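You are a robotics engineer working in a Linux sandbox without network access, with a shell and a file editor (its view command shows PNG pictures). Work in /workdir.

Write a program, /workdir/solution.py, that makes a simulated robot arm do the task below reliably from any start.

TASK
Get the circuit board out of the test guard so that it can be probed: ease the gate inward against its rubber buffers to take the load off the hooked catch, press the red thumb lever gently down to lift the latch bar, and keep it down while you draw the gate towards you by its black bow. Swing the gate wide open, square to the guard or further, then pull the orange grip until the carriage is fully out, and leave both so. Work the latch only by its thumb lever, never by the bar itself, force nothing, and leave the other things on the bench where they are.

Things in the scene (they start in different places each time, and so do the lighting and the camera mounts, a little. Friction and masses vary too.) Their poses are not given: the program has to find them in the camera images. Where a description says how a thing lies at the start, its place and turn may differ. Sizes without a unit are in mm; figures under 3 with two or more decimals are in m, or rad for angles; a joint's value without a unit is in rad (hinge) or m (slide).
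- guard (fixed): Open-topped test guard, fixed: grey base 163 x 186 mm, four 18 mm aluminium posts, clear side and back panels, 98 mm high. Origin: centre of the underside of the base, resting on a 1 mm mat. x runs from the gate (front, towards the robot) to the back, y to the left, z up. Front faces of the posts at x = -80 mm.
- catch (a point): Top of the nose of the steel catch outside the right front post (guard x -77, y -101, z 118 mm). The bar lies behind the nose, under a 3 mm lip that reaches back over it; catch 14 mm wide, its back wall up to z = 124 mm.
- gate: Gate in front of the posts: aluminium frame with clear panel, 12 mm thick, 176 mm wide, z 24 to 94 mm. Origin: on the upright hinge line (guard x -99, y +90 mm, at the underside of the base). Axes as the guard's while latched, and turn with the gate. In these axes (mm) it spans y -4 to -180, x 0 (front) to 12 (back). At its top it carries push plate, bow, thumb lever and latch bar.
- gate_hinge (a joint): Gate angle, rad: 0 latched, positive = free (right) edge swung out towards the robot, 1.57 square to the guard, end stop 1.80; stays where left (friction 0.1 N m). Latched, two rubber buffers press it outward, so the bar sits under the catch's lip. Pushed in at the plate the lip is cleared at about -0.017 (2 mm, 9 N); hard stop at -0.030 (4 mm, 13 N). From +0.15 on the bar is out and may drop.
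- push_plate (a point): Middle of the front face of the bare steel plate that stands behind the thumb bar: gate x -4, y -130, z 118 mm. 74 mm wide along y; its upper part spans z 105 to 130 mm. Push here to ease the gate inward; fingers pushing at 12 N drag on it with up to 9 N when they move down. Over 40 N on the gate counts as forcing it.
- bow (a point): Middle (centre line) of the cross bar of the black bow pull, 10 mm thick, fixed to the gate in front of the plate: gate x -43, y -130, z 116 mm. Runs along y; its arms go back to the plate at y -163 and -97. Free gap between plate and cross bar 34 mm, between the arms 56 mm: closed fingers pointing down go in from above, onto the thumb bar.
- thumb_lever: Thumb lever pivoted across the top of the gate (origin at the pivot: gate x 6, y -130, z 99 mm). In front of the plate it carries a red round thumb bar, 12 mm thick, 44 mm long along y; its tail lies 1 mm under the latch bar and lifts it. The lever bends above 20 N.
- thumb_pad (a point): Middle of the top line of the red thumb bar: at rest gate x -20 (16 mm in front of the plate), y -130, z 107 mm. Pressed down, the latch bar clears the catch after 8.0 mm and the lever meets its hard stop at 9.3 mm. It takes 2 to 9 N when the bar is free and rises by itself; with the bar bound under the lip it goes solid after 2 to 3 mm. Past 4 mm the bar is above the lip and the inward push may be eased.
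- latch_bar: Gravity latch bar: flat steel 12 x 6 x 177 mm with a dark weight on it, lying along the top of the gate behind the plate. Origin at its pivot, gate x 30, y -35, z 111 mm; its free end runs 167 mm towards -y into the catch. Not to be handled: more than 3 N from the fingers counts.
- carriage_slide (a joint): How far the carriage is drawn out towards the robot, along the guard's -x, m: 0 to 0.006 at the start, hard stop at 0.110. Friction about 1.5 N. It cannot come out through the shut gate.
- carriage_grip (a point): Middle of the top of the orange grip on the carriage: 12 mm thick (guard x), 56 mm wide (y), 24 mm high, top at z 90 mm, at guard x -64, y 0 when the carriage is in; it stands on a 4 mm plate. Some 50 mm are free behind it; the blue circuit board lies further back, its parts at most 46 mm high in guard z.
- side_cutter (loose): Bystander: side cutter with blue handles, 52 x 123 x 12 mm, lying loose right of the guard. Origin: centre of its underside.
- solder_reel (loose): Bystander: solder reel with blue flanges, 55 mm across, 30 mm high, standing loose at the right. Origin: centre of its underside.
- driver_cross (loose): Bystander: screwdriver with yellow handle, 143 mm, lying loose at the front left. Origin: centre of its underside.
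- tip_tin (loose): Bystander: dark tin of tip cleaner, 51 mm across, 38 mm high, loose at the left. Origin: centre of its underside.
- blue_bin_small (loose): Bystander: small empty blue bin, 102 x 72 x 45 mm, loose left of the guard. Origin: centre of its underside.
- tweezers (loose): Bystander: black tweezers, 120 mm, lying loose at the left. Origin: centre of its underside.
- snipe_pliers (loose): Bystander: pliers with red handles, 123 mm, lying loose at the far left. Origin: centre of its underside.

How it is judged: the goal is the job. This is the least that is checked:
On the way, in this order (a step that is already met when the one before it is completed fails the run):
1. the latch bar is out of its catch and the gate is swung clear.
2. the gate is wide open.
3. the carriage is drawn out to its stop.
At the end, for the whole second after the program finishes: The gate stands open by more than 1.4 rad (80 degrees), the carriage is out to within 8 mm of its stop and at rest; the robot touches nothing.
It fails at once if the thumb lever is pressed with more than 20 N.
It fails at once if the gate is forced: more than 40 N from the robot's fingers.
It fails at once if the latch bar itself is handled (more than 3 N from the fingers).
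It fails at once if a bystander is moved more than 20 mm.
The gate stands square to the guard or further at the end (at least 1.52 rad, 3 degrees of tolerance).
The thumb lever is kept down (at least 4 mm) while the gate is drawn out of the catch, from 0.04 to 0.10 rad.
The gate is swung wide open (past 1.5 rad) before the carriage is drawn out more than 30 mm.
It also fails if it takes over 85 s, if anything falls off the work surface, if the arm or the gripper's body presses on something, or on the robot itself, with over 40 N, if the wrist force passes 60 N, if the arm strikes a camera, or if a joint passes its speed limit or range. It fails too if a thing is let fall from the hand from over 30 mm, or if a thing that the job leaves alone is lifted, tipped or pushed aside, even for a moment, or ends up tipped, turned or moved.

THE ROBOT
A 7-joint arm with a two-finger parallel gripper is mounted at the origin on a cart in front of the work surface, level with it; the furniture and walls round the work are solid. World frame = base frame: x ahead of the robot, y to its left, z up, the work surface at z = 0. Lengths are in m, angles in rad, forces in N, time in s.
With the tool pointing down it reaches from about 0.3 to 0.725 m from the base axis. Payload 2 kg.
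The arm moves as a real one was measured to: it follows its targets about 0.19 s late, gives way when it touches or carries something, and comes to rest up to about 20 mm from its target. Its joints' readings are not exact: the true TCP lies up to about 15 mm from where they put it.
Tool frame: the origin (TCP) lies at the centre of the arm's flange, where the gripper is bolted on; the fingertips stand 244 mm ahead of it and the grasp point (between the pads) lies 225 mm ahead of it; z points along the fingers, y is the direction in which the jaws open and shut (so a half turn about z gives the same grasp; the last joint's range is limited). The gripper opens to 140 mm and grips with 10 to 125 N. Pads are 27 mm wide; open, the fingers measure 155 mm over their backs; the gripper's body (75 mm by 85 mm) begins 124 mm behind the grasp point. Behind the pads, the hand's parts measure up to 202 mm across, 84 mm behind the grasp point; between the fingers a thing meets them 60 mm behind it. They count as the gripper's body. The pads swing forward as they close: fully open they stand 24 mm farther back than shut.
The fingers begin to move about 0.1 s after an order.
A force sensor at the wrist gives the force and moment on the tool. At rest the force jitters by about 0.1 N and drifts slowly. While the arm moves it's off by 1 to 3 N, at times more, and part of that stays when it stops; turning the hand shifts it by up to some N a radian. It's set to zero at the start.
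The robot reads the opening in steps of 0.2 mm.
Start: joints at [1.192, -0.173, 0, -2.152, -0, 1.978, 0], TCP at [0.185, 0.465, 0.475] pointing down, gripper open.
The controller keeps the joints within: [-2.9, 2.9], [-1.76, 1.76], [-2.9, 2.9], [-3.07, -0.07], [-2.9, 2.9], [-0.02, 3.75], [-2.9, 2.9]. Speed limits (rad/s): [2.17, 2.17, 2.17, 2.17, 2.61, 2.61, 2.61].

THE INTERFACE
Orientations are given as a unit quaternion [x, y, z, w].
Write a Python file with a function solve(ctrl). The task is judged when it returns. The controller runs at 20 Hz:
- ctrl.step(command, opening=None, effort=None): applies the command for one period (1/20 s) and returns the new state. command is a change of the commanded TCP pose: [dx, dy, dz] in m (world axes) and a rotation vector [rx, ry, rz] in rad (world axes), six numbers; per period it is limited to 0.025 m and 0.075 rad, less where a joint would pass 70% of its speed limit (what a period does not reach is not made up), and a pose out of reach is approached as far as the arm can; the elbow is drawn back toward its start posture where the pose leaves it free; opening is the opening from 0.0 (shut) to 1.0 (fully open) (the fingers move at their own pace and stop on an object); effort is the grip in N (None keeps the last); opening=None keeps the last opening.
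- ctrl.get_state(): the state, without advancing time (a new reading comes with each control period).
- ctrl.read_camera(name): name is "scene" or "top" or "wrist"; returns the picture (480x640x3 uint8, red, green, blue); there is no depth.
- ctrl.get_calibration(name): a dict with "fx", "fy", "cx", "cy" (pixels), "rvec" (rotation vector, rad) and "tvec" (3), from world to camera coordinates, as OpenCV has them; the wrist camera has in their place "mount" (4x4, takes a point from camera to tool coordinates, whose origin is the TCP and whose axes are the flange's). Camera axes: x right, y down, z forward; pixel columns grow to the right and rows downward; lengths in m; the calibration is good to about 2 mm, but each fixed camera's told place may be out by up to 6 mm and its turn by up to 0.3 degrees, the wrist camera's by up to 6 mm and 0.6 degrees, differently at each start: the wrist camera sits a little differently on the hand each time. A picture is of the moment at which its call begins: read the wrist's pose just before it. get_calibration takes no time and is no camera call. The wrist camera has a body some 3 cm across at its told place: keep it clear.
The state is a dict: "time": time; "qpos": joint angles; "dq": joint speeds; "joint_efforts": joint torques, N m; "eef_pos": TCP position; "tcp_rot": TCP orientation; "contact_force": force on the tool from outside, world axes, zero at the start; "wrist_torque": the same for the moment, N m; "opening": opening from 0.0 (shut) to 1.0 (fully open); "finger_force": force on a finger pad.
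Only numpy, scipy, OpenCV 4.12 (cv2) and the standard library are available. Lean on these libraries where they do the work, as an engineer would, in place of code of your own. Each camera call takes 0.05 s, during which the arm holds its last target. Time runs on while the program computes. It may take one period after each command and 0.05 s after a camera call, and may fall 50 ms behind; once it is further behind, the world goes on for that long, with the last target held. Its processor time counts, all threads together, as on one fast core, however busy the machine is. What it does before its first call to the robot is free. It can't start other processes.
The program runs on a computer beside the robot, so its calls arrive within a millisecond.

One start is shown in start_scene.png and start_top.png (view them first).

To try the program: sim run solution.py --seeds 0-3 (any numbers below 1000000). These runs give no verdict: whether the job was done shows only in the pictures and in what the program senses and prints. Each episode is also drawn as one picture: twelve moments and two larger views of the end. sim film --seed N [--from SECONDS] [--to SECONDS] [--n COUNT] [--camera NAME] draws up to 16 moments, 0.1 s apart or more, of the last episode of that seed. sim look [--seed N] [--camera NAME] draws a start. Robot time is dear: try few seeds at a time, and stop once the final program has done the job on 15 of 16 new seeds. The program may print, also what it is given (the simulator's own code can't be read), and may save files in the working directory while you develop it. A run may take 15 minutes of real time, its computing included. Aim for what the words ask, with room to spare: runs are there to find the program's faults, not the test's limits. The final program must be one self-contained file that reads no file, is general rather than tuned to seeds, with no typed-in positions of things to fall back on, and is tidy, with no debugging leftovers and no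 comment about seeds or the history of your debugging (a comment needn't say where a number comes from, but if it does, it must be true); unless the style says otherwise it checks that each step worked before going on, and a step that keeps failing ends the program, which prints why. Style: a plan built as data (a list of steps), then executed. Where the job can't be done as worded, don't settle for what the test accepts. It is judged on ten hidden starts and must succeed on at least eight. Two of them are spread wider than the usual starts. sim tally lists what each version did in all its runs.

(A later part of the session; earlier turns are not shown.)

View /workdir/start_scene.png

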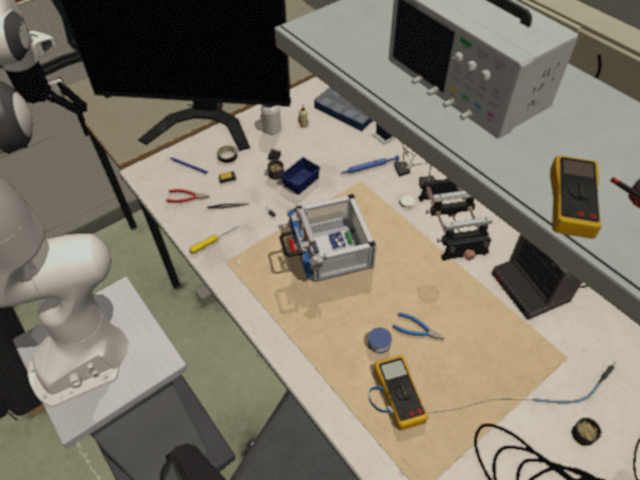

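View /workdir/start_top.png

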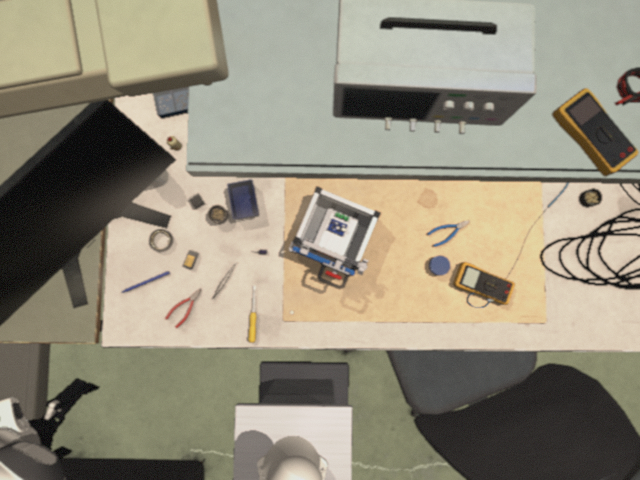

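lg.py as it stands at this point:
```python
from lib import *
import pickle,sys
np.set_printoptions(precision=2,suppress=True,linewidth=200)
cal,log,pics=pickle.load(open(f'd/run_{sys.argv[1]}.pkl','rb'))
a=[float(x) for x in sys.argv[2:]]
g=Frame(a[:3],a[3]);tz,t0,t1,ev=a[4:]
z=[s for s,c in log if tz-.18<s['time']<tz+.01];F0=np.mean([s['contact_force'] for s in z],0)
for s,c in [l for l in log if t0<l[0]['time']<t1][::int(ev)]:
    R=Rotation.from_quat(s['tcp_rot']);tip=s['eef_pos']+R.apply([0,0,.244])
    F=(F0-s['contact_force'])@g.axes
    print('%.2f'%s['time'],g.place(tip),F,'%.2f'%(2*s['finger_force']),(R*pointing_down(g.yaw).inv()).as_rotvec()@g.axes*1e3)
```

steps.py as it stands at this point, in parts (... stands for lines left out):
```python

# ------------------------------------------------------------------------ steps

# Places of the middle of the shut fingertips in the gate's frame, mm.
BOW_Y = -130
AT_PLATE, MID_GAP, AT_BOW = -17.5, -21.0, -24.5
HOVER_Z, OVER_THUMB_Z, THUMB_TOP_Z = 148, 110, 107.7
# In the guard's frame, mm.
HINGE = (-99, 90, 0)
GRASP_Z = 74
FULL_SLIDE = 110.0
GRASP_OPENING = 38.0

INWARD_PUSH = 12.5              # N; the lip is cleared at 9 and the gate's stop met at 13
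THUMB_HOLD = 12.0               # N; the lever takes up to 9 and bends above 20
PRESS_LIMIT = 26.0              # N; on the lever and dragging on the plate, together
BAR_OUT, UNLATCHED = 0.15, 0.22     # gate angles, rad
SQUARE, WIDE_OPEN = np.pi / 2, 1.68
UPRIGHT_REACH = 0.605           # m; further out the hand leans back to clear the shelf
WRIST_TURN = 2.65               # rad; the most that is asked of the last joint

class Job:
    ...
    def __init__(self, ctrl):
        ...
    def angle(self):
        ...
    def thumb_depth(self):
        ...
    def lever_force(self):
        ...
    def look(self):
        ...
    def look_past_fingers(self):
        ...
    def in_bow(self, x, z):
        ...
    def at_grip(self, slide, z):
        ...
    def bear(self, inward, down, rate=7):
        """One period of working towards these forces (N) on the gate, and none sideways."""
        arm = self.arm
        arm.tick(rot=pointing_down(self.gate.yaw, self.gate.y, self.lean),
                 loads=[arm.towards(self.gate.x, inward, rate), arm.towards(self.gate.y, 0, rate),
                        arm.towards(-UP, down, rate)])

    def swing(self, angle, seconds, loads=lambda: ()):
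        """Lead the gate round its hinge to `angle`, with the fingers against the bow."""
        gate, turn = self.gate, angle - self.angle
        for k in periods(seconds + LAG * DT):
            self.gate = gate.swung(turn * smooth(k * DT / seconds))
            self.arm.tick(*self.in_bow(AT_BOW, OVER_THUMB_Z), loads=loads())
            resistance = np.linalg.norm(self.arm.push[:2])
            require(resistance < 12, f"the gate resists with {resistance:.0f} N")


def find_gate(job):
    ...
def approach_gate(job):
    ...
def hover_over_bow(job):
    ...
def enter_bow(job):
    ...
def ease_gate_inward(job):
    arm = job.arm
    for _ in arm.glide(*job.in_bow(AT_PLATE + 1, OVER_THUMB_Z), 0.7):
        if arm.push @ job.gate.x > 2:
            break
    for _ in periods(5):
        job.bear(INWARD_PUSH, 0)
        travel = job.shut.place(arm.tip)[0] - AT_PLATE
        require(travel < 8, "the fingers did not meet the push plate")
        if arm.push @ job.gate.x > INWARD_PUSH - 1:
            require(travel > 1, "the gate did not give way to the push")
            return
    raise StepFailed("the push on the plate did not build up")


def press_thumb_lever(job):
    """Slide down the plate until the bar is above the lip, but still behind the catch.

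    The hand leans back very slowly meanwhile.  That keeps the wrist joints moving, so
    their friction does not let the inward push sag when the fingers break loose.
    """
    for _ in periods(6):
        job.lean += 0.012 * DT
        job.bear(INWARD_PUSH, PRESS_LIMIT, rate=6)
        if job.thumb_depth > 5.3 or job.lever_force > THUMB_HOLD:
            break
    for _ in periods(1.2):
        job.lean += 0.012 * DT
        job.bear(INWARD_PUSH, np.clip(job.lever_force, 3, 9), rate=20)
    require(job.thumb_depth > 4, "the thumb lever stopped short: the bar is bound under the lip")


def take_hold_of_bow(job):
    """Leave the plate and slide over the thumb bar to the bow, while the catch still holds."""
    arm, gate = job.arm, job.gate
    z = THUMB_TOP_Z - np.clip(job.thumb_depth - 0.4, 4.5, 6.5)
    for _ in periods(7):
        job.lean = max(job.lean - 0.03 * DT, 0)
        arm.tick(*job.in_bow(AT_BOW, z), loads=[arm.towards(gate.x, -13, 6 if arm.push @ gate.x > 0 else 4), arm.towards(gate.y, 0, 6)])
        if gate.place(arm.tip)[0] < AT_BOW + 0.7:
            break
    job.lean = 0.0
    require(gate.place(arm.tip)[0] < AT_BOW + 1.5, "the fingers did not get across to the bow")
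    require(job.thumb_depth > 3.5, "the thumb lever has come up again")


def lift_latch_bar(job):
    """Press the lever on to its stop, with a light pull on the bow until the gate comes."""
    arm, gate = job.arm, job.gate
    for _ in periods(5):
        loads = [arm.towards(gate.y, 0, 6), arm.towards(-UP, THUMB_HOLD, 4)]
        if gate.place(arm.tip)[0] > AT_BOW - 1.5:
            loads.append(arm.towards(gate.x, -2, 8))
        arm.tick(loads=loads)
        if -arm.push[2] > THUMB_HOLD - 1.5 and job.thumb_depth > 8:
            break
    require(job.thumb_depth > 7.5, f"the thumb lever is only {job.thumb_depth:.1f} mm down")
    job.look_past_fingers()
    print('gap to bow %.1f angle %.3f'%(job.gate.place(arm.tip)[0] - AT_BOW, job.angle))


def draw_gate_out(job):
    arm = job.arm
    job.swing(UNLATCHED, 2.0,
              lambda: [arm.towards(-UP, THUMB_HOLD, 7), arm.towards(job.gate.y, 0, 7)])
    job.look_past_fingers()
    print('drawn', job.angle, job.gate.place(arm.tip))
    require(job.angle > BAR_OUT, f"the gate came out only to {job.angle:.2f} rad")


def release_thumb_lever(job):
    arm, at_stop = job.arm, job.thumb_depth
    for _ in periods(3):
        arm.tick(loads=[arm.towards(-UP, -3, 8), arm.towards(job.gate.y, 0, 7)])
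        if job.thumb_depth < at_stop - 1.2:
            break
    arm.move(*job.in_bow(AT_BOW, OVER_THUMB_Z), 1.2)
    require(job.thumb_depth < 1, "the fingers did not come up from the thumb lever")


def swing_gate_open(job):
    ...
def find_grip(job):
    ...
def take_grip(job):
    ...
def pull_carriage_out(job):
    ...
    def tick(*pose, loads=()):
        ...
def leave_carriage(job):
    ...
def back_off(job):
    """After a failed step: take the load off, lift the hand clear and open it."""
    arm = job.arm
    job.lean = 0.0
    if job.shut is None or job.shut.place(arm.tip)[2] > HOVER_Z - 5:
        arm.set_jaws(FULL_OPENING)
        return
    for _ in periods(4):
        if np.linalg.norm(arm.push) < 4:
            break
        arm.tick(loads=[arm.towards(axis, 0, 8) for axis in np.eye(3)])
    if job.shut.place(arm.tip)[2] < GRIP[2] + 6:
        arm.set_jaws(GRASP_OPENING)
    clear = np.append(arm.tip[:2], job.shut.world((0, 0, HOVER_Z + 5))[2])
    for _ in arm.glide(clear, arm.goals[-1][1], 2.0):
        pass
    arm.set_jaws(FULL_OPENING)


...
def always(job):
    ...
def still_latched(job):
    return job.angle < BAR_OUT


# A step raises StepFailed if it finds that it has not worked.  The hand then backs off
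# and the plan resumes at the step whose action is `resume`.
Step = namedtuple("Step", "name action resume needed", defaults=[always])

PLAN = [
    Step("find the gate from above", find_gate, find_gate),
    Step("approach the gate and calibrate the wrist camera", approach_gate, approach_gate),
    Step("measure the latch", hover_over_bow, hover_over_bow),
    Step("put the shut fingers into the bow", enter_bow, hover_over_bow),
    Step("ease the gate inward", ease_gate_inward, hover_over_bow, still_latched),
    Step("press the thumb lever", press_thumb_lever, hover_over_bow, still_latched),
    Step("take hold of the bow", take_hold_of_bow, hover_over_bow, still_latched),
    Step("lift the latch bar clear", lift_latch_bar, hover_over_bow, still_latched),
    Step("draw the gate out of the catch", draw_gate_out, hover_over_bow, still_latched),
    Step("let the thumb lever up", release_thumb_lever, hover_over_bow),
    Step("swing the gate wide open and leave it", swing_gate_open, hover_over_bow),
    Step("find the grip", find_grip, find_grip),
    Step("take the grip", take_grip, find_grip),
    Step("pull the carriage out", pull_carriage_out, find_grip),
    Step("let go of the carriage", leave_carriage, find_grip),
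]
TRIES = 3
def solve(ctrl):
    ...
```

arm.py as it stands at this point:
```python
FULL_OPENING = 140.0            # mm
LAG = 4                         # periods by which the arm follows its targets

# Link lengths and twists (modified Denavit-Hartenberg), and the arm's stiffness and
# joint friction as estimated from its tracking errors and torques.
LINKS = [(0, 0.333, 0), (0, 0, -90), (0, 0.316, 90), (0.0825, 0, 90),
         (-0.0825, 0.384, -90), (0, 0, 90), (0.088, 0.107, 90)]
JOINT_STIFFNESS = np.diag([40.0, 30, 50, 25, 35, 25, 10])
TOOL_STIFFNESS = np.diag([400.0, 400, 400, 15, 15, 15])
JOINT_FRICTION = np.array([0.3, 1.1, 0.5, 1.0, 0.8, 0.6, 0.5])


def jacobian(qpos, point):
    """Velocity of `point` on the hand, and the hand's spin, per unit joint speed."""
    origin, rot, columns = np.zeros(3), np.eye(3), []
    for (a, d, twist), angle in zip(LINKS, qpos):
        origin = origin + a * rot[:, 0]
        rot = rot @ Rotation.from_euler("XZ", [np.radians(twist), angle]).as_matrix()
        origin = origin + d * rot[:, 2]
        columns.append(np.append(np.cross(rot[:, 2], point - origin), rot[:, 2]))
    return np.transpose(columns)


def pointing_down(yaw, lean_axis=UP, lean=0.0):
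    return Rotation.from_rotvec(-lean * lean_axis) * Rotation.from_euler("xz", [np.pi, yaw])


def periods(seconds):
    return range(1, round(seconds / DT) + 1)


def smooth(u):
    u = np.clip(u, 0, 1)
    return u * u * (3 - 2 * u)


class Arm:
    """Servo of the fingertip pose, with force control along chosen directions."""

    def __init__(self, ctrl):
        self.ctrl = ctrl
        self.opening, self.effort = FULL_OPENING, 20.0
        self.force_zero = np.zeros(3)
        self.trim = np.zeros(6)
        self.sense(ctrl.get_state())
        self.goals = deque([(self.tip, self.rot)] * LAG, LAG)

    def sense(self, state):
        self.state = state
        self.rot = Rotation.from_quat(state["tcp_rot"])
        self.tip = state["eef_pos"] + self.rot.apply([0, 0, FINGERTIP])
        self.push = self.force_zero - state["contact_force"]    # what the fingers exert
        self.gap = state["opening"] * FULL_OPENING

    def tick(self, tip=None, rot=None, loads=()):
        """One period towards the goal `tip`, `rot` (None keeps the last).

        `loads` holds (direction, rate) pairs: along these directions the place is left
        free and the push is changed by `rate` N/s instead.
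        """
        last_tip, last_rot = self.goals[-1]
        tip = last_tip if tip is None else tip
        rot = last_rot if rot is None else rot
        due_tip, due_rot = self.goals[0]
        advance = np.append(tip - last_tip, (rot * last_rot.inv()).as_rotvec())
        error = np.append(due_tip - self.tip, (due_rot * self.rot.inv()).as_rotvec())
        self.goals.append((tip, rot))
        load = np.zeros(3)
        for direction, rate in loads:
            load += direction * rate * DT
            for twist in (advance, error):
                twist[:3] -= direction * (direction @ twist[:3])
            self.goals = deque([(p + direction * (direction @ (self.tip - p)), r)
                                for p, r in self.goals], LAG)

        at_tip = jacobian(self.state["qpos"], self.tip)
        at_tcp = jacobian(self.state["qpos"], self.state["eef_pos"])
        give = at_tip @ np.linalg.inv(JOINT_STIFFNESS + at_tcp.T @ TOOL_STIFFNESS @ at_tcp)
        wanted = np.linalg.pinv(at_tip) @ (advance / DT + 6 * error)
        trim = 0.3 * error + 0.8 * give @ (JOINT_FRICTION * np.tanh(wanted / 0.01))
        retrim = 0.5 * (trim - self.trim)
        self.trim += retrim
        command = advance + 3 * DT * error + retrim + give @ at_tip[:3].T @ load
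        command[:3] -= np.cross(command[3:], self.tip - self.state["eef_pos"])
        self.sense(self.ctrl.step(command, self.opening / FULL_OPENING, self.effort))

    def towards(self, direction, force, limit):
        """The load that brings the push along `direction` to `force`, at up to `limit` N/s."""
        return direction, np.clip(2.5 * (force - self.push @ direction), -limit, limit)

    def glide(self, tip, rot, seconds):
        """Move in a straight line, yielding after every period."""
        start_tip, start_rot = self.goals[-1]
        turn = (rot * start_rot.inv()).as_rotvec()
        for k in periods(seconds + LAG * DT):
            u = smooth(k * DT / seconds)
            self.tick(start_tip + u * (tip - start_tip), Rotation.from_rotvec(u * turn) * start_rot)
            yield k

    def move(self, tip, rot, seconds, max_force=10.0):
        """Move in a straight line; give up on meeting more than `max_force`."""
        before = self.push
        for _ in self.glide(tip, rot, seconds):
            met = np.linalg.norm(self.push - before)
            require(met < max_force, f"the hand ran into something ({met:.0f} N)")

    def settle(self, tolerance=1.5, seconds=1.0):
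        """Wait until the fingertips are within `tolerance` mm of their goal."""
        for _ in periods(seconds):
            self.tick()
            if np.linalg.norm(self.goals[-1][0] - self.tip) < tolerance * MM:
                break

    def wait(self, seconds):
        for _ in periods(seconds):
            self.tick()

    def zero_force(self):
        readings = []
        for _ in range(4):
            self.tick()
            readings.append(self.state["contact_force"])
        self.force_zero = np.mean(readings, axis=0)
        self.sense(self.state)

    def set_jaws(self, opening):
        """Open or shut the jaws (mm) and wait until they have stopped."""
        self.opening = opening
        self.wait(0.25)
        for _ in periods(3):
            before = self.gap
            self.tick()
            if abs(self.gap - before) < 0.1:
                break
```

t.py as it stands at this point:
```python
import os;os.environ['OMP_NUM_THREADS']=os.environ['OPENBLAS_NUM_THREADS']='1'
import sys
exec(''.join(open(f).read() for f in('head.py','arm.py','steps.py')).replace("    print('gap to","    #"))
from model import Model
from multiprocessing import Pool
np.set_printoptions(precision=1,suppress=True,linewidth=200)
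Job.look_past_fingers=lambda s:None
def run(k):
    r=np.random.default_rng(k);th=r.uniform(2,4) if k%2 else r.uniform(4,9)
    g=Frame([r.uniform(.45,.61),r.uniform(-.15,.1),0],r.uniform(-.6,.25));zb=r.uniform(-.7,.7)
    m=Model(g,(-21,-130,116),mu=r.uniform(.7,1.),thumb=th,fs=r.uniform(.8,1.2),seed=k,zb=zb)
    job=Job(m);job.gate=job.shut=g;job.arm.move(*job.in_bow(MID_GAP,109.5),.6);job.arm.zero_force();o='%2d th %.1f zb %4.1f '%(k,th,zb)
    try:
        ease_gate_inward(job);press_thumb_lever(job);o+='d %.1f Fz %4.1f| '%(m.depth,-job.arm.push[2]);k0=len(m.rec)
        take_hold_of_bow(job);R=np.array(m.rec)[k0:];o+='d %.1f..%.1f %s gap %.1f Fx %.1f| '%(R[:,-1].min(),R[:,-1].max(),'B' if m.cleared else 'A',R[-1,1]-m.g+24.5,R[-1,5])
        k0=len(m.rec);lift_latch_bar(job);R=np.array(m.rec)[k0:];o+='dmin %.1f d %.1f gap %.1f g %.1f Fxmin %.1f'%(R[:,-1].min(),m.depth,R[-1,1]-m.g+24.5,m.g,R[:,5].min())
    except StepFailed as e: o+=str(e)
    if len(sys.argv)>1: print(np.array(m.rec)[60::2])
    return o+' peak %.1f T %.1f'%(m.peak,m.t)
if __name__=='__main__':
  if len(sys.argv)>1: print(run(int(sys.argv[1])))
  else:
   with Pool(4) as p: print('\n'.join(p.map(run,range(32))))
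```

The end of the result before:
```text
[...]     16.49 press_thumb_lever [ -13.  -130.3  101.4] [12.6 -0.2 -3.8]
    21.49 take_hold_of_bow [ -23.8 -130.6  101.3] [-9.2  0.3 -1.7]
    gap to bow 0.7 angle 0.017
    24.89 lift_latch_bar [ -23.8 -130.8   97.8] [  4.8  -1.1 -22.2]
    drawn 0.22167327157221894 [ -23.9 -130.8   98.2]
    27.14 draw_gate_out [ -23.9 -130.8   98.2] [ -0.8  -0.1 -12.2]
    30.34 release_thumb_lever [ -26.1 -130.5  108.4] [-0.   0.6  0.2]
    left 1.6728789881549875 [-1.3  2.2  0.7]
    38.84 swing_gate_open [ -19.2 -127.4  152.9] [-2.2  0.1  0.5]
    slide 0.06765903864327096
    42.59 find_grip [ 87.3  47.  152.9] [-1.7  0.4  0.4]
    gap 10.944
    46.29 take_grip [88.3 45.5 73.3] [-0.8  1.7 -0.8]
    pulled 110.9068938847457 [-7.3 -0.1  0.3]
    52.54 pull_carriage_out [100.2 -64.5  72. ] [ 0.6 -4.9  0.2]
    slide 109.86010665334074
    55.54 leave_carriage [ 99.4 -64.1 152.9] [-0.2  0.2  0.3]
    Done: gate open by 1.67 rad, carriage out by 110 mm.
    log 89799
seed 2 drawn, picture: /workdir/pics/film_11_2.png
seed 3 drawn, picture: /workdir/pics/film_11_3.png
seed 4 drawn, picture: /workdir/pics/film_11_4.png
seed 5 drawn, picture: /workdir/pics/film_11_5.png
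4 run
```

```bash
cd /workdir; echo S5; python3 lg.py 89799 0.48055 -0.00915 0.00631 -0.22567 9.84 14.5 24.2 3;python3 lg.py 89799 0.48055 -0.00915 0.00631 -0.22567 9.84 24.2 25.4 1; echo S3; python3 lg.py 91458 0.47431 -0.06854 0.00689 0.24630 9.84 19 26.2 3; echo S2;  python3 lg.py 80400 0.60924 -0.10241 0.00773 -0.22801 9.83 14.5 23 3
```

```text
S5
14.54 [ -14.02 -130.43  108.04] [10.75 -0.01 -9.72] 10.48 [ -0.45 -23.48   0.53]
14.69 [ -14.08 -130.43  107.42] [ 11.29  -0.13 -11.17] 12.83 [ -0.51 -24.5    0.41]
14.84 [ -14.05 -130.4   107.41] [ 12.44  -0.03 -12.66] 13.89 [  0.39 -24.71  -0.9 ]
14.99 [ -13.81 -130.41  107.23] [ 12.42  -0.   -12.85] 13.46 [  0.36 -25.87  -1.02]
15.14 [ -14.08 -130.4   104.71] [10.66  0.14 -9.54] 10.49 [ -0.02 -30.    -0.97]
15.29 [ -14.1  -130.33  102.33] [10.58  0.19 -9.01] 10.05 [ -0.35 -34.8    0.82]
15.44 [ -14.47 -130.3   101.41] [ 9.65 -0.14 -8.23] 9.38 [ -0.37 -33.36   1.06]
15.59 [ -13.91 -130.31  101.41] [11.56  0.16 -5.9 ] 11.52 [ -0.44 -34.31   0.93]
15.74 [ -13.28 -130.32  101.43] [13.37  0.06 -6.32] 13.67 [  0.29 -36.53  -0.37]
15.89 [ -13.11 -130.32  101.45] [13.8   0.09 -6.29] 14.00 [  0.28 -37.07  -0.44]
16.04 [ -13.05 -130.33  101.45] [13.97 -0.03 -6.36] 14.21 [  0.17 -37.3   -0.42]
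16.19 [ -13.01 -130.33  101.48] [13.58  0.08 -5.18] 13.74 [  0.11 -38.41  -0.39]
16.34 [ -12.99 -130.31  101.46] [12.93  0.17 -4.16] 13.04 [ -0.02 -41.4    0.4 ]
16.49 [ -12.97 -130.31  101.44] [12.62 -0.2  -3.78] 12.75 [ -0.16 -44.8    0.41]
16.64 [ -13.   -130.29  101.44] [12.18 -0.35 -3.09] 12.32 [ -0.28 -46.36   0.43]
16.79 [ -13.03 -130.28  101.43] [11.71 -0.19 -3.46] 12.25 [ -0.51 -46.28   0.55]
16.94 [ -13.5  -130.27  101.4 ] [10.98 -0.2  -3.56] 11.21 [ -0.5  -44.69   0.56]
17.09 [ -14.16 -130.26  101.41] [ 9.37  0.03 -2.53] 10.04 [ -0.38 -40.83   0.55]
17.24 [ -14.57 -130.3   101.45] [ 8.46 -0.12 -2.28] 10.41 [ -0.2  -33.57   0.61]
17.39 [ -14.86 -130.37  101.51] [ 7.97 -0.1  -2.31] 10.75 [  0.03 -25.56   0.62]
17.54 [ -15.02 -130.38  101.54] [ 7.07  0.06 -2.02] 11.22 [  0.2  -19.29   0.7 ]
17.69 [ -15.17 -130.41  101.56] [ 6.54  0.13 -1.85] 10.66 [  0.31 -15.07   0.71]
17.84 [ -15.33 -130.44  101.58] [ 5.28  0.08 -1.52] 9.44 [  0.39 -11.43   0.72]
17.99 [ -15.53 -130.46  101.59] [ 4.18 -0.02 -1.44] 8.62 [ 0.51 -6.92  0.75]
18.14 [ -15.74 -130.49  101.63] [ 3.36  0.29 -1.71] 7.46 [ 0.66 -1.72  0.77]
18.29 [ -15.81 -130.51  101.62] [ 3.6   0.19 -2.11] 7.70 [0.7  0.01 0.76]
18.44 [ -15.9  -130.51  101.6 ] [ 2.66  0.1  -1.79] 6.84 [0.69 0.25 0.75]
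18.59 [ -15.97 -130.51  101.58] [ 1.54  0.01 -1.54] 5.93 [0.67 0.46 0.75]
18.74 [ -16.05 -130.51  101.56] [ 1.06  0.1  -1.7 ] 5.09 [0.65 0.67 0.75]
18.89 [ -16.11 -130.52  101.55] [ 0.31 -0.05 -1.61] 4.58 [0.65 0.86 0.74]
19.04 [ -16.17 -130.51  101.54] [-0.52  0.05 -1.58] 3.83 [0.64 1.04 0.77]
19.19 [ -16.23 -130.52  101.51] [-0.71  0.02 -1.74] 3.76 [0.62 1.16 0.75]
19.34 [ -16.28 -130.52  101.48] [-1.12  0.27 -2.14] 3.76 [0.6  1.27 0.77]
19.49 [ -16.33 -130.53  101.46] [-1.51  0.01 -2.62] 3.51 [0.59 1.39 0.75]
19.64 [ -16.4  -130.52  101.42] [-2.14  0.04 -2.82] 3.28 [0.58 1.57 0.76]
19.79 [ -16.45 -130.52  101.38] [-2.63  0.03 -3.13] 3.46 [0.57 1.67 0.77]
19.94 [ -16.5  -130.52  101.34] [-3.19  0.08 -3.21] 3.65 [0.55 1.74 0.77]
20.09 [ -16.81 -130.53  101.3 ] [-3.27  0.21 -3.3 ] 3.78 [0.59 2.2  0.7 ]
20.24 [ -17.77 -130.59  101.3 ] [-3.34 -0.08 -3.31] 3.91 [0.68 3.15 0.39]
20.39 [ -19.01 -130.6   101.29] [-3.69  0.16 -3.9 ] 4.07 [0.78 3.4  0.14]
20.54 [ -20.46 -130.61  101.28] [-4.09  0.17 -4.02] 4.20 [ 0.89  3.65 -0.16]
20.69 [ -21.79 -130.61  101.28] [-4.18  0.61 -3.74] 4.30 [ 0.97  3.87 -0.38]
20.84 [ -23.01 -130.6   101.28] [-4.3   0.2  -4.18] 4.46 [ 1.05  4.06 -0.61]
20.99 [ -23.6  -130.58  101.31] [-6.78  0.5  -2.22] 7.08 [ 1.05  4.1  -0.65]
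21.14 [ -23.63 -130.6   101.28] [-7.04  0.25 -2.6 ] 7.55 [ 1.03  4.17 -0.67]
21.29 [ -23.7  -130.59  101.28] [-8.12  0.33 -2.26] 7.92 [ 0.99  4.19 -0.66]
21.44 [ -23.8  -130.6   101.26] [-9.02  0.2  -1.77] 9.00 [ 0.97  4.23 -0.67]
21.59 [ -23.88 -130.59  101.26] [-9.95  0.26 -1.12] 10.03 [ 0.95  4.26 -0.64]
21.74 [ -23.86 -130.59  101.27] [-9.7   0.21 -1.04] 9.91 [ 0.9   4.19 -0.6 ]
21.89 [ -23.75 -130.59  101.29] [-8.41  0.03 -1.69] 9.25 [ 0.84  3.87 -0.59]
22.04 [ -23.64 -130.59  101.31] [-7.3   0.15 -2.43] 8.66 [ 0.77  3.18 -0.55]
22.19 [ -23.54 -130.59  101.32] [-5.94  0.01 -2.97] 8.22 [ 0.66  1.83 -0.53]
22.34 [ -23.43 -130.6   101.33] [-4.65  0.16 -3.51] 7.71 [ 0.58  0.92 -0.53]
22.49 [ -23.37 -130.59  101.35] [-4.15 -0.05 -3.86] 7.29 [ 0.54  0.74 -0.49]
22.64 [ -23.31 -130.58  101.36] [-3.47  0.19 -3.69] 6.96 [ 0.5   0.57 -0.44]
22.79 [ -23.28 -130.59  101.37] [-3.23  0.1  -3.79] 6.75 [ 0.48  0.49 -0.45]
22.94 [ -23.25 -130.58  101.38] [-2.93  0.17 -3.49] 6.60 [ 0.47  0.4  -0.45]
23.09 [ -23.23 -130.59  101.39] [-2.67  0.08 -3.95] 6.51 [ 0.43  0.35 -0.43]
23.24 [ -23.22 -130.59  101.37] [-2.53  0.13 -4.25] 6.56 [ 0.41  0.29 -0.42]
23.39 [ -23.22 -130.59  101.35] [-2.45  0.05 -4.83] 6.65 [ 0.4   0.27 -0.42]
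23.54 [ -23.23 -130.59  101.33] [-2.31  0.18 -5.06] 6.78 [ 0.39  0.24 -0.39]
23.69 [ -23.23 -130.61  101.32] [-2.32  0.09 -5.69] 6.99 [ 0.38  0.19 -0.45]
23.84 [ -23.24 -130.6   101.28] [-2.1   0.2  -6.12] 7.17 [ 0.36  0.18 -0.44]
23.99 [ -23.25 -130.6   101.26] [-2.32  0.13 -6.54] 7.42 [ 0.35  0.17 -0.42]
24.14 [ -23.25 -130.61  101.24] [-2.07  0.13 -7.1 ] 7.64 [ 0.34  0.12 -0.43]
24.24 [ -23.26 -130.6   101.21] [-2.24  0.31 -7.44] 7.86 [ 0.32  0.11 -0.4 ]
24.29 [ -23.27 -130.61  101.21] [-2.11  0.1  -7.61] 7.92 [ 0.33  0.13 -0.42]
24.34 [ -23.26 -130.6   101.2 ] [-2.07 -0.06 -7.87] 8.10 [ 0.33  0.08 -0.43]
24.39 [ -23.27 -130.61  101.19] [-2.16 -0.   -7.95] 8.14 [ 0.31  0.1  -0.42]
24.44 [ -23.28 -130.61  101.17] [-2.04  0.17 -8.01] 8.36 [ 0.3   0.1  -0.42]
24.49 [ -23.29 -130.61  101.15] [-1.93  0.16 -8.4 ] 8.43 [ 0.3   0.14 -0.42]
24.54 [ -23.28 -130.62  101.15] [-2.13  0.   -8.49] 8.53 [ 0.31  0.13 -0.45]
24.59 [ -23.3  -130.62  101.11] [-2.05  0.24 -8.41] 8.62 [ 0.32  0.18 -0.47]
24.64 [ -23.3  -130.61  101.02] [-2.11  0.19 -8.15] 8.59 [ 0.32  0.19 -0.46]
24.69 [ -23.32 -130.6   100.82] [-2.18  0.05 -8.38] 8.61 [ 0.32  0.24 -0.42]
24.74 [ -23.32 -130.61  100.55] [-2.46 -0.   -8.11] 8.56 [ 0.29  0.23 -0.42]
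24.79 [ -23.34 -130.6   100.19] [-2.44 -0.06 -7.99] 8.47 [ 0.29  0.29 -0.4 ]
24.84 [ -23.45 -130.58   99.79] [-2.14  0.17 -6.98] 4.22 [ 0.29  0.56 -0.38]
24.89 [ -25.98 -130.39   97.85] [  4.77  -1.16 -22.17] 26.61 [ 0.61  5.61 -0.31]
24.99 [ -26.06 -130.34   98.42] [  2.27  -0.71 -13.39] 14.46 [ 0.54  4.38 -0.25]
25.04 [ -26.15 -130.3    98.37] [  2.13  -0.42 -14.13] 14.56 [ 0.51  4.52 -0.13]
25.09 [ -26.22 -130.35   98.41] [  0.94  -0.96 -12.87] 13.24 [ 0.47  4.44 -0.63]
25.14 [ -26.21 -130.29   98.44] [  1.2   -0.47 -12.85] 13.30 [ 0.36  4.38 -2.45]
25.19 [ -26.22 -130.26   98.43] [  1.12  -0.24 -12.89] 13.15 [ 0.22  4.41 -5.24]
25.24 [ -26.22 -130.25   98.44] [  1.3   -0.42 -12.59] 13.02 [ 0.13  4.41 -8.4 ]
25.29 [ -26.25 -130.21   98.44] [  1.26  -0.29 -12.57] 13.08 [  0.01   4.33 -12.71]
25.34 [ -26.42 -130.16   98.44] [  0.77  -0.57 -12.27] 12.66 [ -0.09   3.64 -17.94]
25.39 [ -26.75 -130.06   98.46] [  0.65  -0.65 -11.76] 12.12 [ -0.21   2.18 -23.44]
S3
19.04 [ -15.68 -128.87  101.03] [-0.67  0.23 -1.57] 3.69 [ 0.54 -0.17  0.66]
19.19 [ -15.72 -128.87  101.01] [-1.06  0.08 -1.37] 3.38 [ 0.53 -0.05  0.71]
19.34 [ -15.76 -128.85  101.  ] [-1.55  0.26 -1.67] 2.81 [0.53 0.11 0.81]
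19.49 [ -15.82 -128.86  100.99] [-1.79  0.22 -1.81] 2.23 [0.52 0.26 0.84]
19.64 [ -15.85 -128.85  100.99] [-2.14  0.15 -1.98] 2.07 [0.52 0.37 0.75]
19.79 [ -16.07 -128.9   100.94] [-2.6   0.04 -2.47] 2.22 [0.75 0.73 0.47]
19.94 [ -16.26 -128.96  100.92] [-2.83 -0.5  -2.65] 2.45 [0.96 1.01 0.17]
20.09 [ -16.46 -129.03  100.87] [-3.03 -0.81 -3.14] 2.84 [ 1.13  1.25 -0.15]
20.24 [ -16.52 -128.97  100.81] [-3.43 -0.67 -3.24] 3.23 [ 1.22  1.39 -0.11]
20.39 [ -16.58 -128.95  100.77] [-3.84 -0.28 -3.63] 3.55 [ 1.27  1.45 -0.15]
20.54 [ -16.95 -128.98  100.75] [-4.21 -0.31 -3.81] 3.64 [ 1.08  1.84 -0.08]
20.69 [ -18.02 -129.01  100.73] [-3.9   0.01 -3.69] 3.74 [ 1.11  2.43 -0.82]
20.84 [ -19.44 -129.02  100.73] [-3.96  0.17 -3.65] 3.80 [ 1.5   2.85 -2.45]
20.99 [ -21.   -128.96  100.72] [-3.95 -0.06 -3.61] 3.84 [ 1.93  3.38 -4.09]
21.14 [ -22.65 -128.93  100.72] [-4.11 -0.08 -3.88] 3.91 [ 1.62  4.45 -4.61]
21.29 [ -23.29 -128.83  100.75] [-6.32  1.1  -1.77] 6.69 [ 1.55  4.78 -4.8 ]
21.44 [ -23.34 -128.87  100.74] [-6.93  0.75 -2.14] 7.08 [ 1.56  4.8  -4.92]
21.59 [ -23.39 -128.89  100.72] [-7.54  0.35 -1.96] 7.47 [ 1.6   4.83 -4.99]
21.74 [ -23.5  -128.89  100.73] [-8.78  0.4  -1.65] 8.55 [ 1.62  4.87 -4.61]
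21.89 [ -23.58 -128.86  100.73] [-9.82  0.44 -1.18] 9.70 [ 1.65  4.88 -2.88]
22.04 [ -23.67 -128.84  100.72] [-11.13   0.32  -0.58] 10.63 [ 1.69  4.93 -1.34]
22.19 [ -23.73 -128.85  100.72] [-11.45  -0.01  -0.73] 11.55 [ 1.42  4.54 -0.62]
22.34 [ -23.76 -128.85  100.73] [-12.29  -0.26  -0.49] 12.19 [ 0.6   3.36 -0.52]
22.49 [ -23.8  -128.83  100.72] [-12.55  -0.09  -0.24] 12.66 [-0.16  2.25 -0.35]
22.64 [ -23.8  -128.85  100.74] [-13.04   0.05  -0.09] 12.88 [-0.35  1.97 -0.06]
22.79 [ -23.74 -128.84  100.74] [-12.13  -0.06  -0.52] 12.34 [-0.41  1.85  0.05]
22.94 [ -23.64 -128.85  100.75] [-10.96  -0.17  -1.31] 11.59 [-0.54  1.62  0.15]
23.09 [ -23.56 -128.84  100.76] [-10.04   0.16  -1.4 ] 10.86 [-0.65  1.45  0.24]
23.24 [ -23.47 -128.84  100.77] [-9.02 -0.06 -1.52] 10.13 [-0.76  1.28  0.34]
23.39 [ -23.4  -128.85  100.78] [-8.16  0.2  -1.88] 9.45 [-0.86  1.13  0.4 ]
23.54 [ -23.31 -128.85  100.8 ] [-7.2   0.21 -1.86] 8.79 [-0.98  0.95  0.51]
23.69 [ -23.24 -128.85  100.81] [-6.25  0.4  -1.92] 8.14 [-1.07  0.81  0.59]
23.84 [ -23.15 -128.86  100.84] [-5.38  0.19 -2.09] 7.51 [-1.19  0.64  0.67]
23.99 [ -23.07 -128.86  100.85] [-4.56  0.39 -2.29] 6.89 [-1.28  0.49  0.74]
24.14 [ -23.01 -128.86  100.85] [-3.9   0.43 -2.45] 6.45 [-1.37  0.38  0.81]
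24.29 [ -22.97 -128.87  100.83] [-3.12  0.21 -3.07] 6.28 [-1.41  0.32  0.86]
24.44 [ -22.95 -128.87  100.8 ] [-2.92  0.07 -3.9 ] 6.26 [-1.44  0.29  0.89]
24.59 [ -22.95 -128.87  100.77] [-2.66  0.22 -4.54] 6.30 [-1.42  0.31  0.88]
24.74 [ -22.94 -128.87  100.75] [-2.38  0.1  -5.05] 6.40 [-1.43  0.31  0.88]
24.89 [ -22.93 -128.87  100.72] [-2.28 -0.03 -5.47] 6.61 [-1.41  0.33  0.9 ]
25.04 [ -22.95 -128.87  100.68] [-2.36 -0.32 -6.28] 6.85 [-1.38  0.37  0.87]
25.19 [ -22.95 -128.85  100.65] [-2.18 -0.16 -6.64] 7.08 [-1.34  0.4   0.88]
25.34 [ -22.96 -128.86  100.61] [-2.04 -0.19 -7.44] 7.40 [-1.16  0.32  0.6 ]
25.49 [ -22.96 -128.84  100.57] [-2.15 -0.   -7.72] 7.68 [-0.89  0.2   0.21]
25.64 [ -22.97 -128.85  100.5 ] [-2.05 -0.06 -8.33] 8.13 [-0.86  0.26  0.21]
25.79 [ -23.02 -128.84  100.12] [-1.96  0.06 -8.42] 7.88 [-0.62  0.6   0.19]
25.99 [ -25.04 -128.5    98.61] [  1.03  -1.53 -12.66] 12.97 [ 2.72  2.49 -3.66]
26.14 [ -25.54 -128.38   98.62] [  0.2   -1.15 -11.96] 12.11 [ 2.81  2.54 -4.08]
S2
14.53 [ -13.68 -129.7   108.02] [ 11.4    0.05 -10.83] 11.45 [ -0.53 -24.18  -0.12]
14.68 [ -13.9  -129.67  105.65] [ 10.43   0.06 -10.32] 10.77 [ -0.84 -26.83  -0.16]
14.83 [ -13.86 -129.63  104.  ] [ 10.77   0.29 -10.  ] 10.74 [ -1.03 -29.35  -0.2 ]
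14.98 [ -13.85 -129.62  103.87] [ 10.93   0.25 -10.73] 10.95 [ -0.81 -29.53  -0.26]
15.13 [ -13.64 -129.64  103.82] [ 12.71  -0.01 -13.03] 12.40 [ -0.72 -30.31  -0.36]
15.28 [ -13.54 -129.66  102.36] [ 12.09  -0.14 -11.69] 12.04 [ -0.97 -32.81  -0.39]
15.43 [ -13.38 -129.62  100.4 ] [ 12.21  -0.17 -11.89] 12.41 [ -1.36 -36.32  -0.38]
15.58 [ -13.31 -129.63  100.34] [ 12.68  -0.31 -11.55] 12.72 [ -1.2  -36.66  -0.47]
15.73 [ -12.99 -129.66  100.52] [13.01 -0.17 -8.55] 13.30 [ -1.15 -37.63  -0.5 ]
15.88 [ -12.84 -129.66  100.62] [13.27 -0.37 -5.85] 13.38 [ -1.01 -38.14  -0.57]
16.03 [ -12.8  -129.68  100.68] [13.38 -0.26 -4.83] 13.32 [ -0.87 -38.42  -0.65]
16.18 [ -12.78 -129.66  100.68] [12.96 -0.16 -4.03] 12.99 [ -0.97 -40.24  -0.69]
16.33 [ -12.75 -129.63  100.67] [12.74 -0.24 -3.63] 12.96 [ -1.15 -43.52  -0.89]
16.48 [ -12.72 -129.61  100.65] [12.55 -0.09 -3.32] 12.56 [ -0.84 -46.77  -1.77]
16.63 [ -12.75 -129.59  100.63] [12.15 -0.23 -2.59] 12.22 [ -0.7  -48.11  -2.14]
16.78 [ -12.75 -129.59  100.64] [11.85  0.07 -2.68] 12.44 [ -0.7  -48.14  -2.13]
16.93 [ -13.27 -129.52  100.61] [10.58  0.88 -2.4 ] 11.08 [ -0.42 -46.42  -2.16]
17.08 [ -13.95 -129.48  100.63] [ 8.95  0.59 -0.87] 9.60 [  0.18 -42.78  -2.25]
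17.23 [ -14.42 -129.51  100.66] [ 8.21  0.81 -0.56] 9.88 [  1.27 -35.68  -2.36]
17.38 [ -14.89 -129.64  100.74] [ 7.7   0.13 -0.68] 10.28 [  1.81 -27.38  -1.76]
17.53 [ -15.41 -129.72  100.77] [ 6.67 -0.34 -0.47] 10.69 [  2.2  -20.38  -1.16]
17.68 [ -15.9  -129.74  100.8 ] [ 6.1  -0.39 -0.22] 9.87 [  2.48 -15.66  -0.78]
17.83 [ -16.49 -129.74  100.8 ] [ 5.16 -0.62 -0.2 ] 8.24 [  2.63 -12.    -0.39]
17.98 [ -17.01 -129.77  100.84] [ 4.53 -0.44 -0.33] 6.70 [ 2.36 -7.7   0.45]
18.13 [ -17.58 -129.81  100.88] [ 3.67 -0.4  -0.49] 5.65 [ 1.68 -2.2   0.5 ]
18.28 [ -17.92 -129.79  100.9 ] [ 3.42 -0.42 -1.07] 5.78 [1.4  1.09 0.08]
18.43 [ -17.94 -129.82  100.89] [ 3.39 -0.34 -1.26] 5.66 [1.37 1.11 0.07]
18.58 [ -17.98 -129.79  100.85] [ 3.33 -0.28 -1.91] 5.63 [1.4  1.18 0.07]
18.73 [ -18.11 -129.77  100.79] [ 3.03 -0.25 -2.81] 5.64 [1.45 1.52 0.08]
18.88 [ -18.43 -129.77  100.76] [ 2.58 -0.19 -3.09] 4.95 [1.43 2.42 0.2 ]
19.03 [ -18.9  -129.75  100.75] [ 2.06 -0.05 -3.13] 3.98 [1.38 3.04 0.3 ]
19.18 [ -19.79 -129.66  100.66] [ 0.95 -0.01 -2.4 ] 3.16 [1.38 3.87 0.39]
19.33 [ -20.57 -129.52  100.51] [-0.26  0.11 -2.32] 2.87 [1.53 4.66 0.41]
19.48 [ -21.35 -129.42  100.44] [-1.01 -0.   -1.7 ] 2.58 [1.62 5.36 0.41]
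19.63 [ -22.22 -129.32  100.41] [-1.4   0.18 -2.02] 2.54 [1.66 6.06 0.48]
19.78 [ -23.73 -129.09  100.35] [-1.29  0.17 -1.96] 2.52 [1.8  7.28 0.56]
19.93 [ -25.32 -128.88  100.36] [-2.11  0.07 -1.37] 1.94 [1.78 8.49 0.8 ]
20.08 [ -26.95 -128.65  100.26] [-1.14  0.09 -2.22] 2.83 [1.98 9.85 0.45]
20.23 [ -29.39 -128.19  100.11] [-1.04 -0.54 -2.72] 3.33 [ 2.4  11.86  0.05]
20.38 [ -30.84 -127.87   99.99] [-0.44  0.24 -3.35] 3.88 [ 2.51 13.13 -0.78]
20.53 [ -30.85 -127.83   99.96] [-0.64  0.2  -3.29] 3.94 [ 1.64 13.25 -0.88]
20.68 [ -30.76 -127.82   99.98] [ 0.19  0.38 -3.4 ] 3.84 [ 1.57 13.03 -0.77]
20.83 [ -30.66 -127.84   99.87] [ 0.79  0.39 -3.52] 3.99 [ 1.49 12.57 -0.8 ]
20.98 [ -29.65 -128.01   99.19] [ 0.97  0.37 -5.21] 6.02 [ 1.01  9.67 -0.8 ]
21.13 [ -27.72 -128.31   99.21] [ 1.01  0.54 -5.01] 5.18 [ 0.19  4.47 -0.8 ]
21.28 [ -26.68 -128.48   99.19] [ 1.2   0.57 -5.34] 5.67 [-0.26  1.69 -0.82]
21.43 [ -26.56 -128.5    99.18] [ 1.03  0.53 -5.58] 5.90 [-0.31  1.38 -0.79]
21.58 [ -26.58 -128.5    99.14] [ 1.16  0.64 -6.1 ] 6.44 [-0.31  1.44 -0.78]
21.73 [ -26.61 -128.51   99.1 ] [ 0.99  0.47 -6.64] 6.98 [-0.31  1.54 -0.79]
21.88 [ -26.62 -128.49   99.04] [ 1.    0.82 -7.49] 7.57 [-0.29  1.61 -0.79]
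22.03 [ -26.6  -128.52   98.99] [ 0.98  0.45 -7.83] 8.12 [-0.38  1.59 -0.73]
22.18 [ -26.3  -128.59   98.95] [ 1.13  0.24 -8.59] 8.72 [-0.54  0.83 -0.72]
22.33 [ -26.24 -128.61   98.92] [ 0.84  0.13 -9.01] 9.21 [-0.56  0.67 -0.73]
22.48 [ -26.26 -128.63   98.88] [ 0.76  0.11 -9.44] 9.76 [-0.55  0.74 -0.78]
22.63 [ -26.28 -128.62   98.83] [  1.02  -0.09 -10.16] 10.34 [-0.54  0.82 -0.77]
22.83 [ -26.3  -128.63   98.77] [  1.09  -0.   -10.8 ] 11.08 [-0.52  0.93 -0.81]
22.98 [ -26.04 -128.75   98.54] [  0.88  -0.86 -13.53] 13.53 [ -0.74  -0.49 -16.81]
```

```bash
cd /workdir; python3 - <<'E'
s=open('steps.py').read()
a=s.index('def press_thumb_lever');b=s.index('def draw_gate_out')
s=s[:a]+'''def press_thumb_lever(job):
    """Slide down the plate to the lever's stop, with the catch unloaded all the way.

    The hand leans back very slowly meanwhile.  That keeps the wrist joints moving, so
    their friction does not let the inward push sag when the fingers break loose.
    """
    arm = job.arm
    for _ in periods(9):
        job.lean += 0.012 * DT
        sinking = -arm.velocity[2] / MM
        job.bear(INWARD_PUSH, down_rate=max(6 - 0.7 * sinking, -10))
        at_stop = job.thumb_depth > 8.8 or (job.thumb_depth > 8 and job.lever_force > 7)
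        if at_stop or job.lever_force > THUMB_HOLD + 2 or -arm.push[2] > PRESS_LIMIT:
            break
    require(job.thumb_depth > 7.5, f"the thumb lever stopped at {job.thumb_depth:.1f} mm")


def come_off_plate(job):
    """Ease the inward push; the press moves from the plate's friction to the lever."""
    arm = job.arm
    for _ in periods(6):
        inward, down = arm.push @ job.gate.x, -arm.push[2]
        hold = THUMB_HOLD - 0.5 * max(inward, 0)
        job.bear(INWARD_PUSH if down > THUMB_HOLD + 1 else 0,
                 down_rate=arm.towards(-UP, hold, 15)[1])
        if inward < 1:
            break
    job.look_past_fingers()
    require(job.thumb_depth > 7.5, f"the thumb lever came up to {job.thumb_depth:.1f} mm")
    require(job.angle > 0, "the buffers did not push the gate out: the catch still holds")


def take_hold_of_bow(job):
    """Cross the gap from the plate to the bow.

    Pressing hard, the fingers would tow the gate by the thumb bar.  So until they are
    across they hold the lever some 6 mm down, with the latch bar lying on top of the catch.
    """
    arm = job.arm
    for _ in periods(6):
        job.bear(0, down_rate=-9 if -arm.push[2] > 5 else -3.5)
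        if job.thumb_depth < 7.2:
            break
    z = THUMB_TOP_Z - np.clip(job.thumb_depth - 0.5, 6, 7)
    arm.move(*job.in_bow(AT_BOW, z), 1.2)
    job.look_past_fingers()
    gap = job.gate.place(arm.tip)[0] - (AT_BOW + job.lean * (BOW_Z - z))
    print('gap to bow %.1f angle %.3f depth %.1f' % (gap, job.angle, job.thumb_depth))
    for _ in periods(5):
        arm.tick(loads=[arm.towards(-UP, THUMB_HOLD + 2, 5)])
        if -arm.push[2] > THUMB_HOLD - 1:
            break
    require(job.thumb_depth > 8, f"the thumb lever is only {job.thumb_depth:.1f} mm down")


'''+s[b:]
a=s.index('    def bear(');b=s.index('    def swing(')
s=s[:a]+'''    def bear(self, inward, down_rate):
        """One period of working towards `inward` N on the gate and none sideways,
        while the downward press changes by `down_rate` N/s."""
        arm = self.arm
        arm.tick(rot=pointing_down(self.shut.yaw, self.shut.y, self.lean),
                 loads=[arm.towards(self.gate.x, inward, 7), arm.towards(self.gate.y, 0, 7),
                        (-UP, down_rate)])

'''+s[b:]
s=s.replace("job.bear(INWARD_PUSH, 0)","job.bear(INWARD_PUSH, down_rate=arm.towards(-UP, 0, 7)[1])")
s=s.replace('''    Step("lift the latch bar clear", lift_latch_bar, hover_over_bow, still_latched),
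''','').replace('''    Step("take hold of''','''    Step("come off the push plate", come_off_plate, hover_over_bow, still_latched),
    Step("take hold of''').replace("THUMB_HOLD = 12.0","THUMB_HOLD = 11.0").replace("148, 110, 107.7","148, 110, 108").replace("BOW_Y = -130","BOW_Y, BOW_Z = -130, 116")
s=s.replace('''            break
    arm.move(*job.in_bow(AT_BOW, OVER_THUMB_Z), 1.2)''','''            break
    job.lean = 0.0
    arm.move(*job.in_bow(AT_BOW, OVER_THUMB_Z), 1.2)''')
open('steps.py','w').write(s)
r=open('arm.py').read()
r=r.replace('''        self.sense(self.ctrl.step(command, self.opening / FULL_OPENING, self.effort))
''','''        before = self.tip
        self.sense(self.ctrl.step(command, self.opening / FULL_OPENING, self.effort))
        self.velocity = (self.tip - before) / DT
''').replace("        self.trim = np.zeros(6)\n","        self.velocity = np.zeros(3)\n        self.trim = np.zeros(6)\n")
open('arm.py','w').write(r)
t=open('t.py').read()
a=t.index("    try:");b=t.index("    except")
t=t[:a]+'''    try:
        ease_gate_inward(job);press_thumb_lever(job);o+='d %.1f Fz %4.1f v %.0f T %.1f| '%(m.depth,-job.arm.push[2],m.vmax,m.t);k0=len(m.rec)
        come_off_plate(job);R=np.array(m.rec)[k0:];o+='d %.1f..%.1f g %.1f peak %.1f T %.1f| '%(R[:,-1].min(),R[:,-1].max(),m.g,m.peak,m.t)
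        k0=len(m.rec);take_hold_of_bow(job);R=np.array(m.rec)[k0:];o+='dmin %.1f d %.1f gap %.1f g %.1f'%(R[:,-1].min(),m.depth,R[-1,1]-m.g+24.5,m.g)
'''+t[b:]
t=t.replace("Job.look_past_fingers=lambda s:None","def lk(s): s.gate=s.shut.swung(-s.ctrl.g/130)\nJob.look_past_fingers=lk").replace("zb=zb)","zb=zb+1)").replace("109.5","110").replace("k%2 else","k%4 else")
open('t.py','w').write(t)
E
time python3 t.py
```

```text
 0 th 7.2 zb  0.4 d 9.5 Fz 23.1 v 19 T 9.1| d 9.0..9.4 g -1.1 peak 11.1 T 12.1| dmin 3.3 d 9.4 gap 1.8 g -4.4 peak 11.1 T 18.9
 1 th 3.0 zb -0.3 d 8.9 Fz 12.8 v 21 T 8.0| d 9.1..9.5 g -1.0 peak 6.5 T 10.4| dmin 2.9 d 9.6 gap 0.1 g -2.4 peak 10.2 T 17.6
 2 th 2.5 zb  0.1 d 9.3 Fz 15.5 v 18 T 8.6| d 9.1..9.4 g -1.2 peak 6.2 T 11.8| dmin 4.6 d 9.6 gap -0.0 g -2.0 peak 9.8 T 18.1
 3 th 2.2 zb -0.6 d 8.4 Fz 12.1 v 14 T 7.8| d 8.4..9.5 g -1.2 peak 5.8 T 10.1| the thumb lever is only 3.7 mm down peak 9.7 T 16.4
 4 th 8.7 zb  0.2 d 8.4 Fz 18.7 v 14 T 8.7| d 8.0..8.6 g -1.1 peak 8.7 T 11.8| dmin 4.2 d 9.4 gap 0.0 g -3.1 peak 11.1 T 17.7
 5 th 3.6 zb -0.6 d 8.6 Fz 13.2 v 15 T 8.0| d 8.8..9.4 g -1.1 peak 6.3 T 10.3| dmin 3.0 d 9.5 gap 0.1 g -2.6 peak 9.8 T 17.3
 6 th 3.1 zb  0.7 d 9.5 Fz 20.0 v 18 T 8.9| d 9.2..9.5 g -1.1 peak 8.0 T 11.7| dmin 5.1 d 9.6 gap 0.1 g -2.0 peak 9.9 T 18.7
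 7 th 3.3 zb -0.3 d 8.8 Fz 15.0 v 15 T 8.3| d 8.8..9.4 g -1.2 peak 5.8 T 10.9| the thumb lever is only 3.4 mm down peak 10.2 T 16.9
 8 th 5.6 zb  0.5 d 9.4 Fz 20.3 v 20 T 8.3| d 9.0..9.4 g -1.1 peak 8.5 T 11.0| dmin 5.4 d 9.5 gap 0.1 g -2.4 peak 10.1 T 17.5
 9 th 3.7 zb  0.3 d 9.1 Fz 15.9 v 20 T 8.3| d 8.7..9.1 g -1.1 peak 3.7 T 10.9| dmin 3.5 d 9.6 gap 1.1 g -4.1 peak 10.1 T 18.3
10 th 3.9 zb  0.0 d 9.2 Fz 12.6 v 13 T 8.2| d 9.1..9.4 g -1.1 peak 6.7 T 11.1| dmin 4.1 d 9.5 gap -0.0 g -2.0 peak 10.1 T 17.5
11 th 2.3 zb -0.5 d 8.4 Fz 14.8 v 15 T 8.4| d 8.0..9.5 g -1.7 peak 5.1 T 11.0| the thumb lever is only 3.6 mm down peak 9.9 T 17.4
12 th 5.3 zb -0.2 d 8.7 Fz 14.7 v 15 T 8.0| d 8.7..9.1 g -1.1 peak 5.3 T 10.5| dmin 3.0 d 9.5 gap 0.0 g -2.0 peak 10.0 T 17.7
13 th 3.7 zb -0.6 d 8.3 Fz 15.2 v 16 T 8.3| d 8.2..8.7 g -1.2 peak 3.7 T 11.0| the thumb lever is only 3.7 mm down peak 10.0 T 16.9
14 th 3.7 zb  0.2 d 9.0 Fz 15.2 v 18 T 8.4| d 9.0..9.4 g -1.0 peak 5.9 T 11.1| dmin 3.5 d 9.6 gap 0.1 g -2.9 peak 10.1 T 18.1
15 th 3.4 zb  0.1 d 9.1 Fz 12.2 v 14 T 7.8| d 9.2..9.5 g -1.1 peak 6.9 T 10.2| dmin 4.0 d 9.6 gap 0.0 g -2.5 peak 10.0 T 17.3
16 th 6.8 zb  0.2 d 8.2 Fz 15.2 v 16 T 8.0| d 8.3..8.7 g -1.1 peak 6.8 T 10.6| dmin 4.7 d 9.4 gap 0.0 g -2.3 peak 9.1 T 16.6
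17 th 3.7 zb -0.4 d 8.8 Fz 12.9 v 14 T 8.3| d 9.1..9.4 g -1.2 peak 6.8 T 11.2| dmin 3.0 d 9.6 gap -0.0 g -1.9 peak 9.9 T 18.0
18 th 2.8 zb  0.7 d 9.5 Fz 19.1 v 18 T 8.7| d 9.1..9.5 g -1.1 peak 7.0 T 11.5| dmin 4.3 d 9.6 gap 0.1 g -2.0 peak 9.8 T 18.4
19 th 2.8 zb -0.3 d 8.6 Fz 13.3 v 19 T 7.8| d 8.8..9.4 g -1.1 peak 5.7 T 10.1| dmin 2.9 d 9.6 gap 0.6 g -2.6 peak 10.0 T 17.6
20 th 5.4 zb -0.1 d 8.9 Fz 14.0 v 15 T 8.1| d 8.7..9.1 g -1.1 peak 5.4 T 10.6| dmin 3.1 d 9.5 gap 0.0 g -2.5 peak 9.9 T 17.2
21 th 3.6 zb  0.2 d 9.3 Fz 17.1 v 20 T 8.5| d 9.1..9.4 g -1.1 peak 6.8 T 11.2| dmin 3.4 d 9.6 gap 2.6 g -5.8 peak 10.0 T 18.5
22 th 2.7 zb -0.1 d 9.2 Fz 13.8 v 20 T 8.2| d 9.0..9.4 g -1.0 peak 4.7 T 10.8| the thumb lever is only 3.2 mm down peak 9.9 T 17.2
23 th 3.4 zb  0.2 d 9.3 Fz 15.9 v 19 T 8.1| d 9.0..9.4 g -1.2 peak 5.6 T 10.6| dmin 3.1 d 9.6 gap 0.9 g -3.5 peak 9.9 T 17.7
24 th 5.7 zb  0.1 d 9.2 Fz 16.2 v 17 T 8.4| d 8.8..9.2 g -1.1 peak 5.7 T 11.1| dmin 3.6 d 9.5 gap 0.1 g -3.0 peak 10.0 T 18.1
25 th 2.3 zb -0.7 d 8.1 Fz 13.5 v 13 T 7.9| d 7.9..9.4 g -1.3 peak 5.8 T 10.1| the thumb lever is only 3.8 mm down peak 9.8 T 16.8
26 th 3.0 zb  0.4 d 9.3 Fz 15.5 v 18 T 8.3| d 9.2..9.4 g -1.0 peak 6.5 T 11.0| dmin 4.3 d 9.6 gap 0.1 g -2.8 peak 9.9 T 17.9
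27 th 3.4 zb  0.6 d 9.4 Fz 17.3 v 18 T 8.7| d 9.1..9.4 g -1.1 peak 6.4 T 11.4| dmin 4.0 d 9.6 gap 1.3 g -3.6 peak 10.1 T 18.2
28 th 8.3 zb -0.6 d 7.4 Fz 17.9 v 13 T 8.4| d 7.8..8.4 g -0.1 peak 8.4 T 11.0| the thumb lever is only 3.5 mm down peak 10.0 T 16.9
29 th 2.1 zb -0.5 d 8.4 Fz 11.1 v 13 T 7.7| d 8.9..9.4 g -1.2 peak 5.5 T 9.9| dmin 2.9 d 9.6 gap 0.0 g -2.0 peak 10.0 T 17.0
30 th 2.5 zb  0.4 d 9.5 Fz 18.6 v 23 T 8.2| d 9.1..9.4 g -1.1 peak 5.5 T 10.8| dmin 3.4 d 9.6 gap 1.6 g -4.4 peak 9.9 T 17.7
31 th 3.8 zb  0.2 d 9.4 Fz 15.9 v 12 T 8.1| d 9.2..9.4 g -1.1 peak 6.9 T 10.7| dmin 4.1 d 9.6 gap -0.0 g -1.8 peak 10.1 T 17.0

real	0m33.101s
user	2m5.155s
sys	0m0.157s
```

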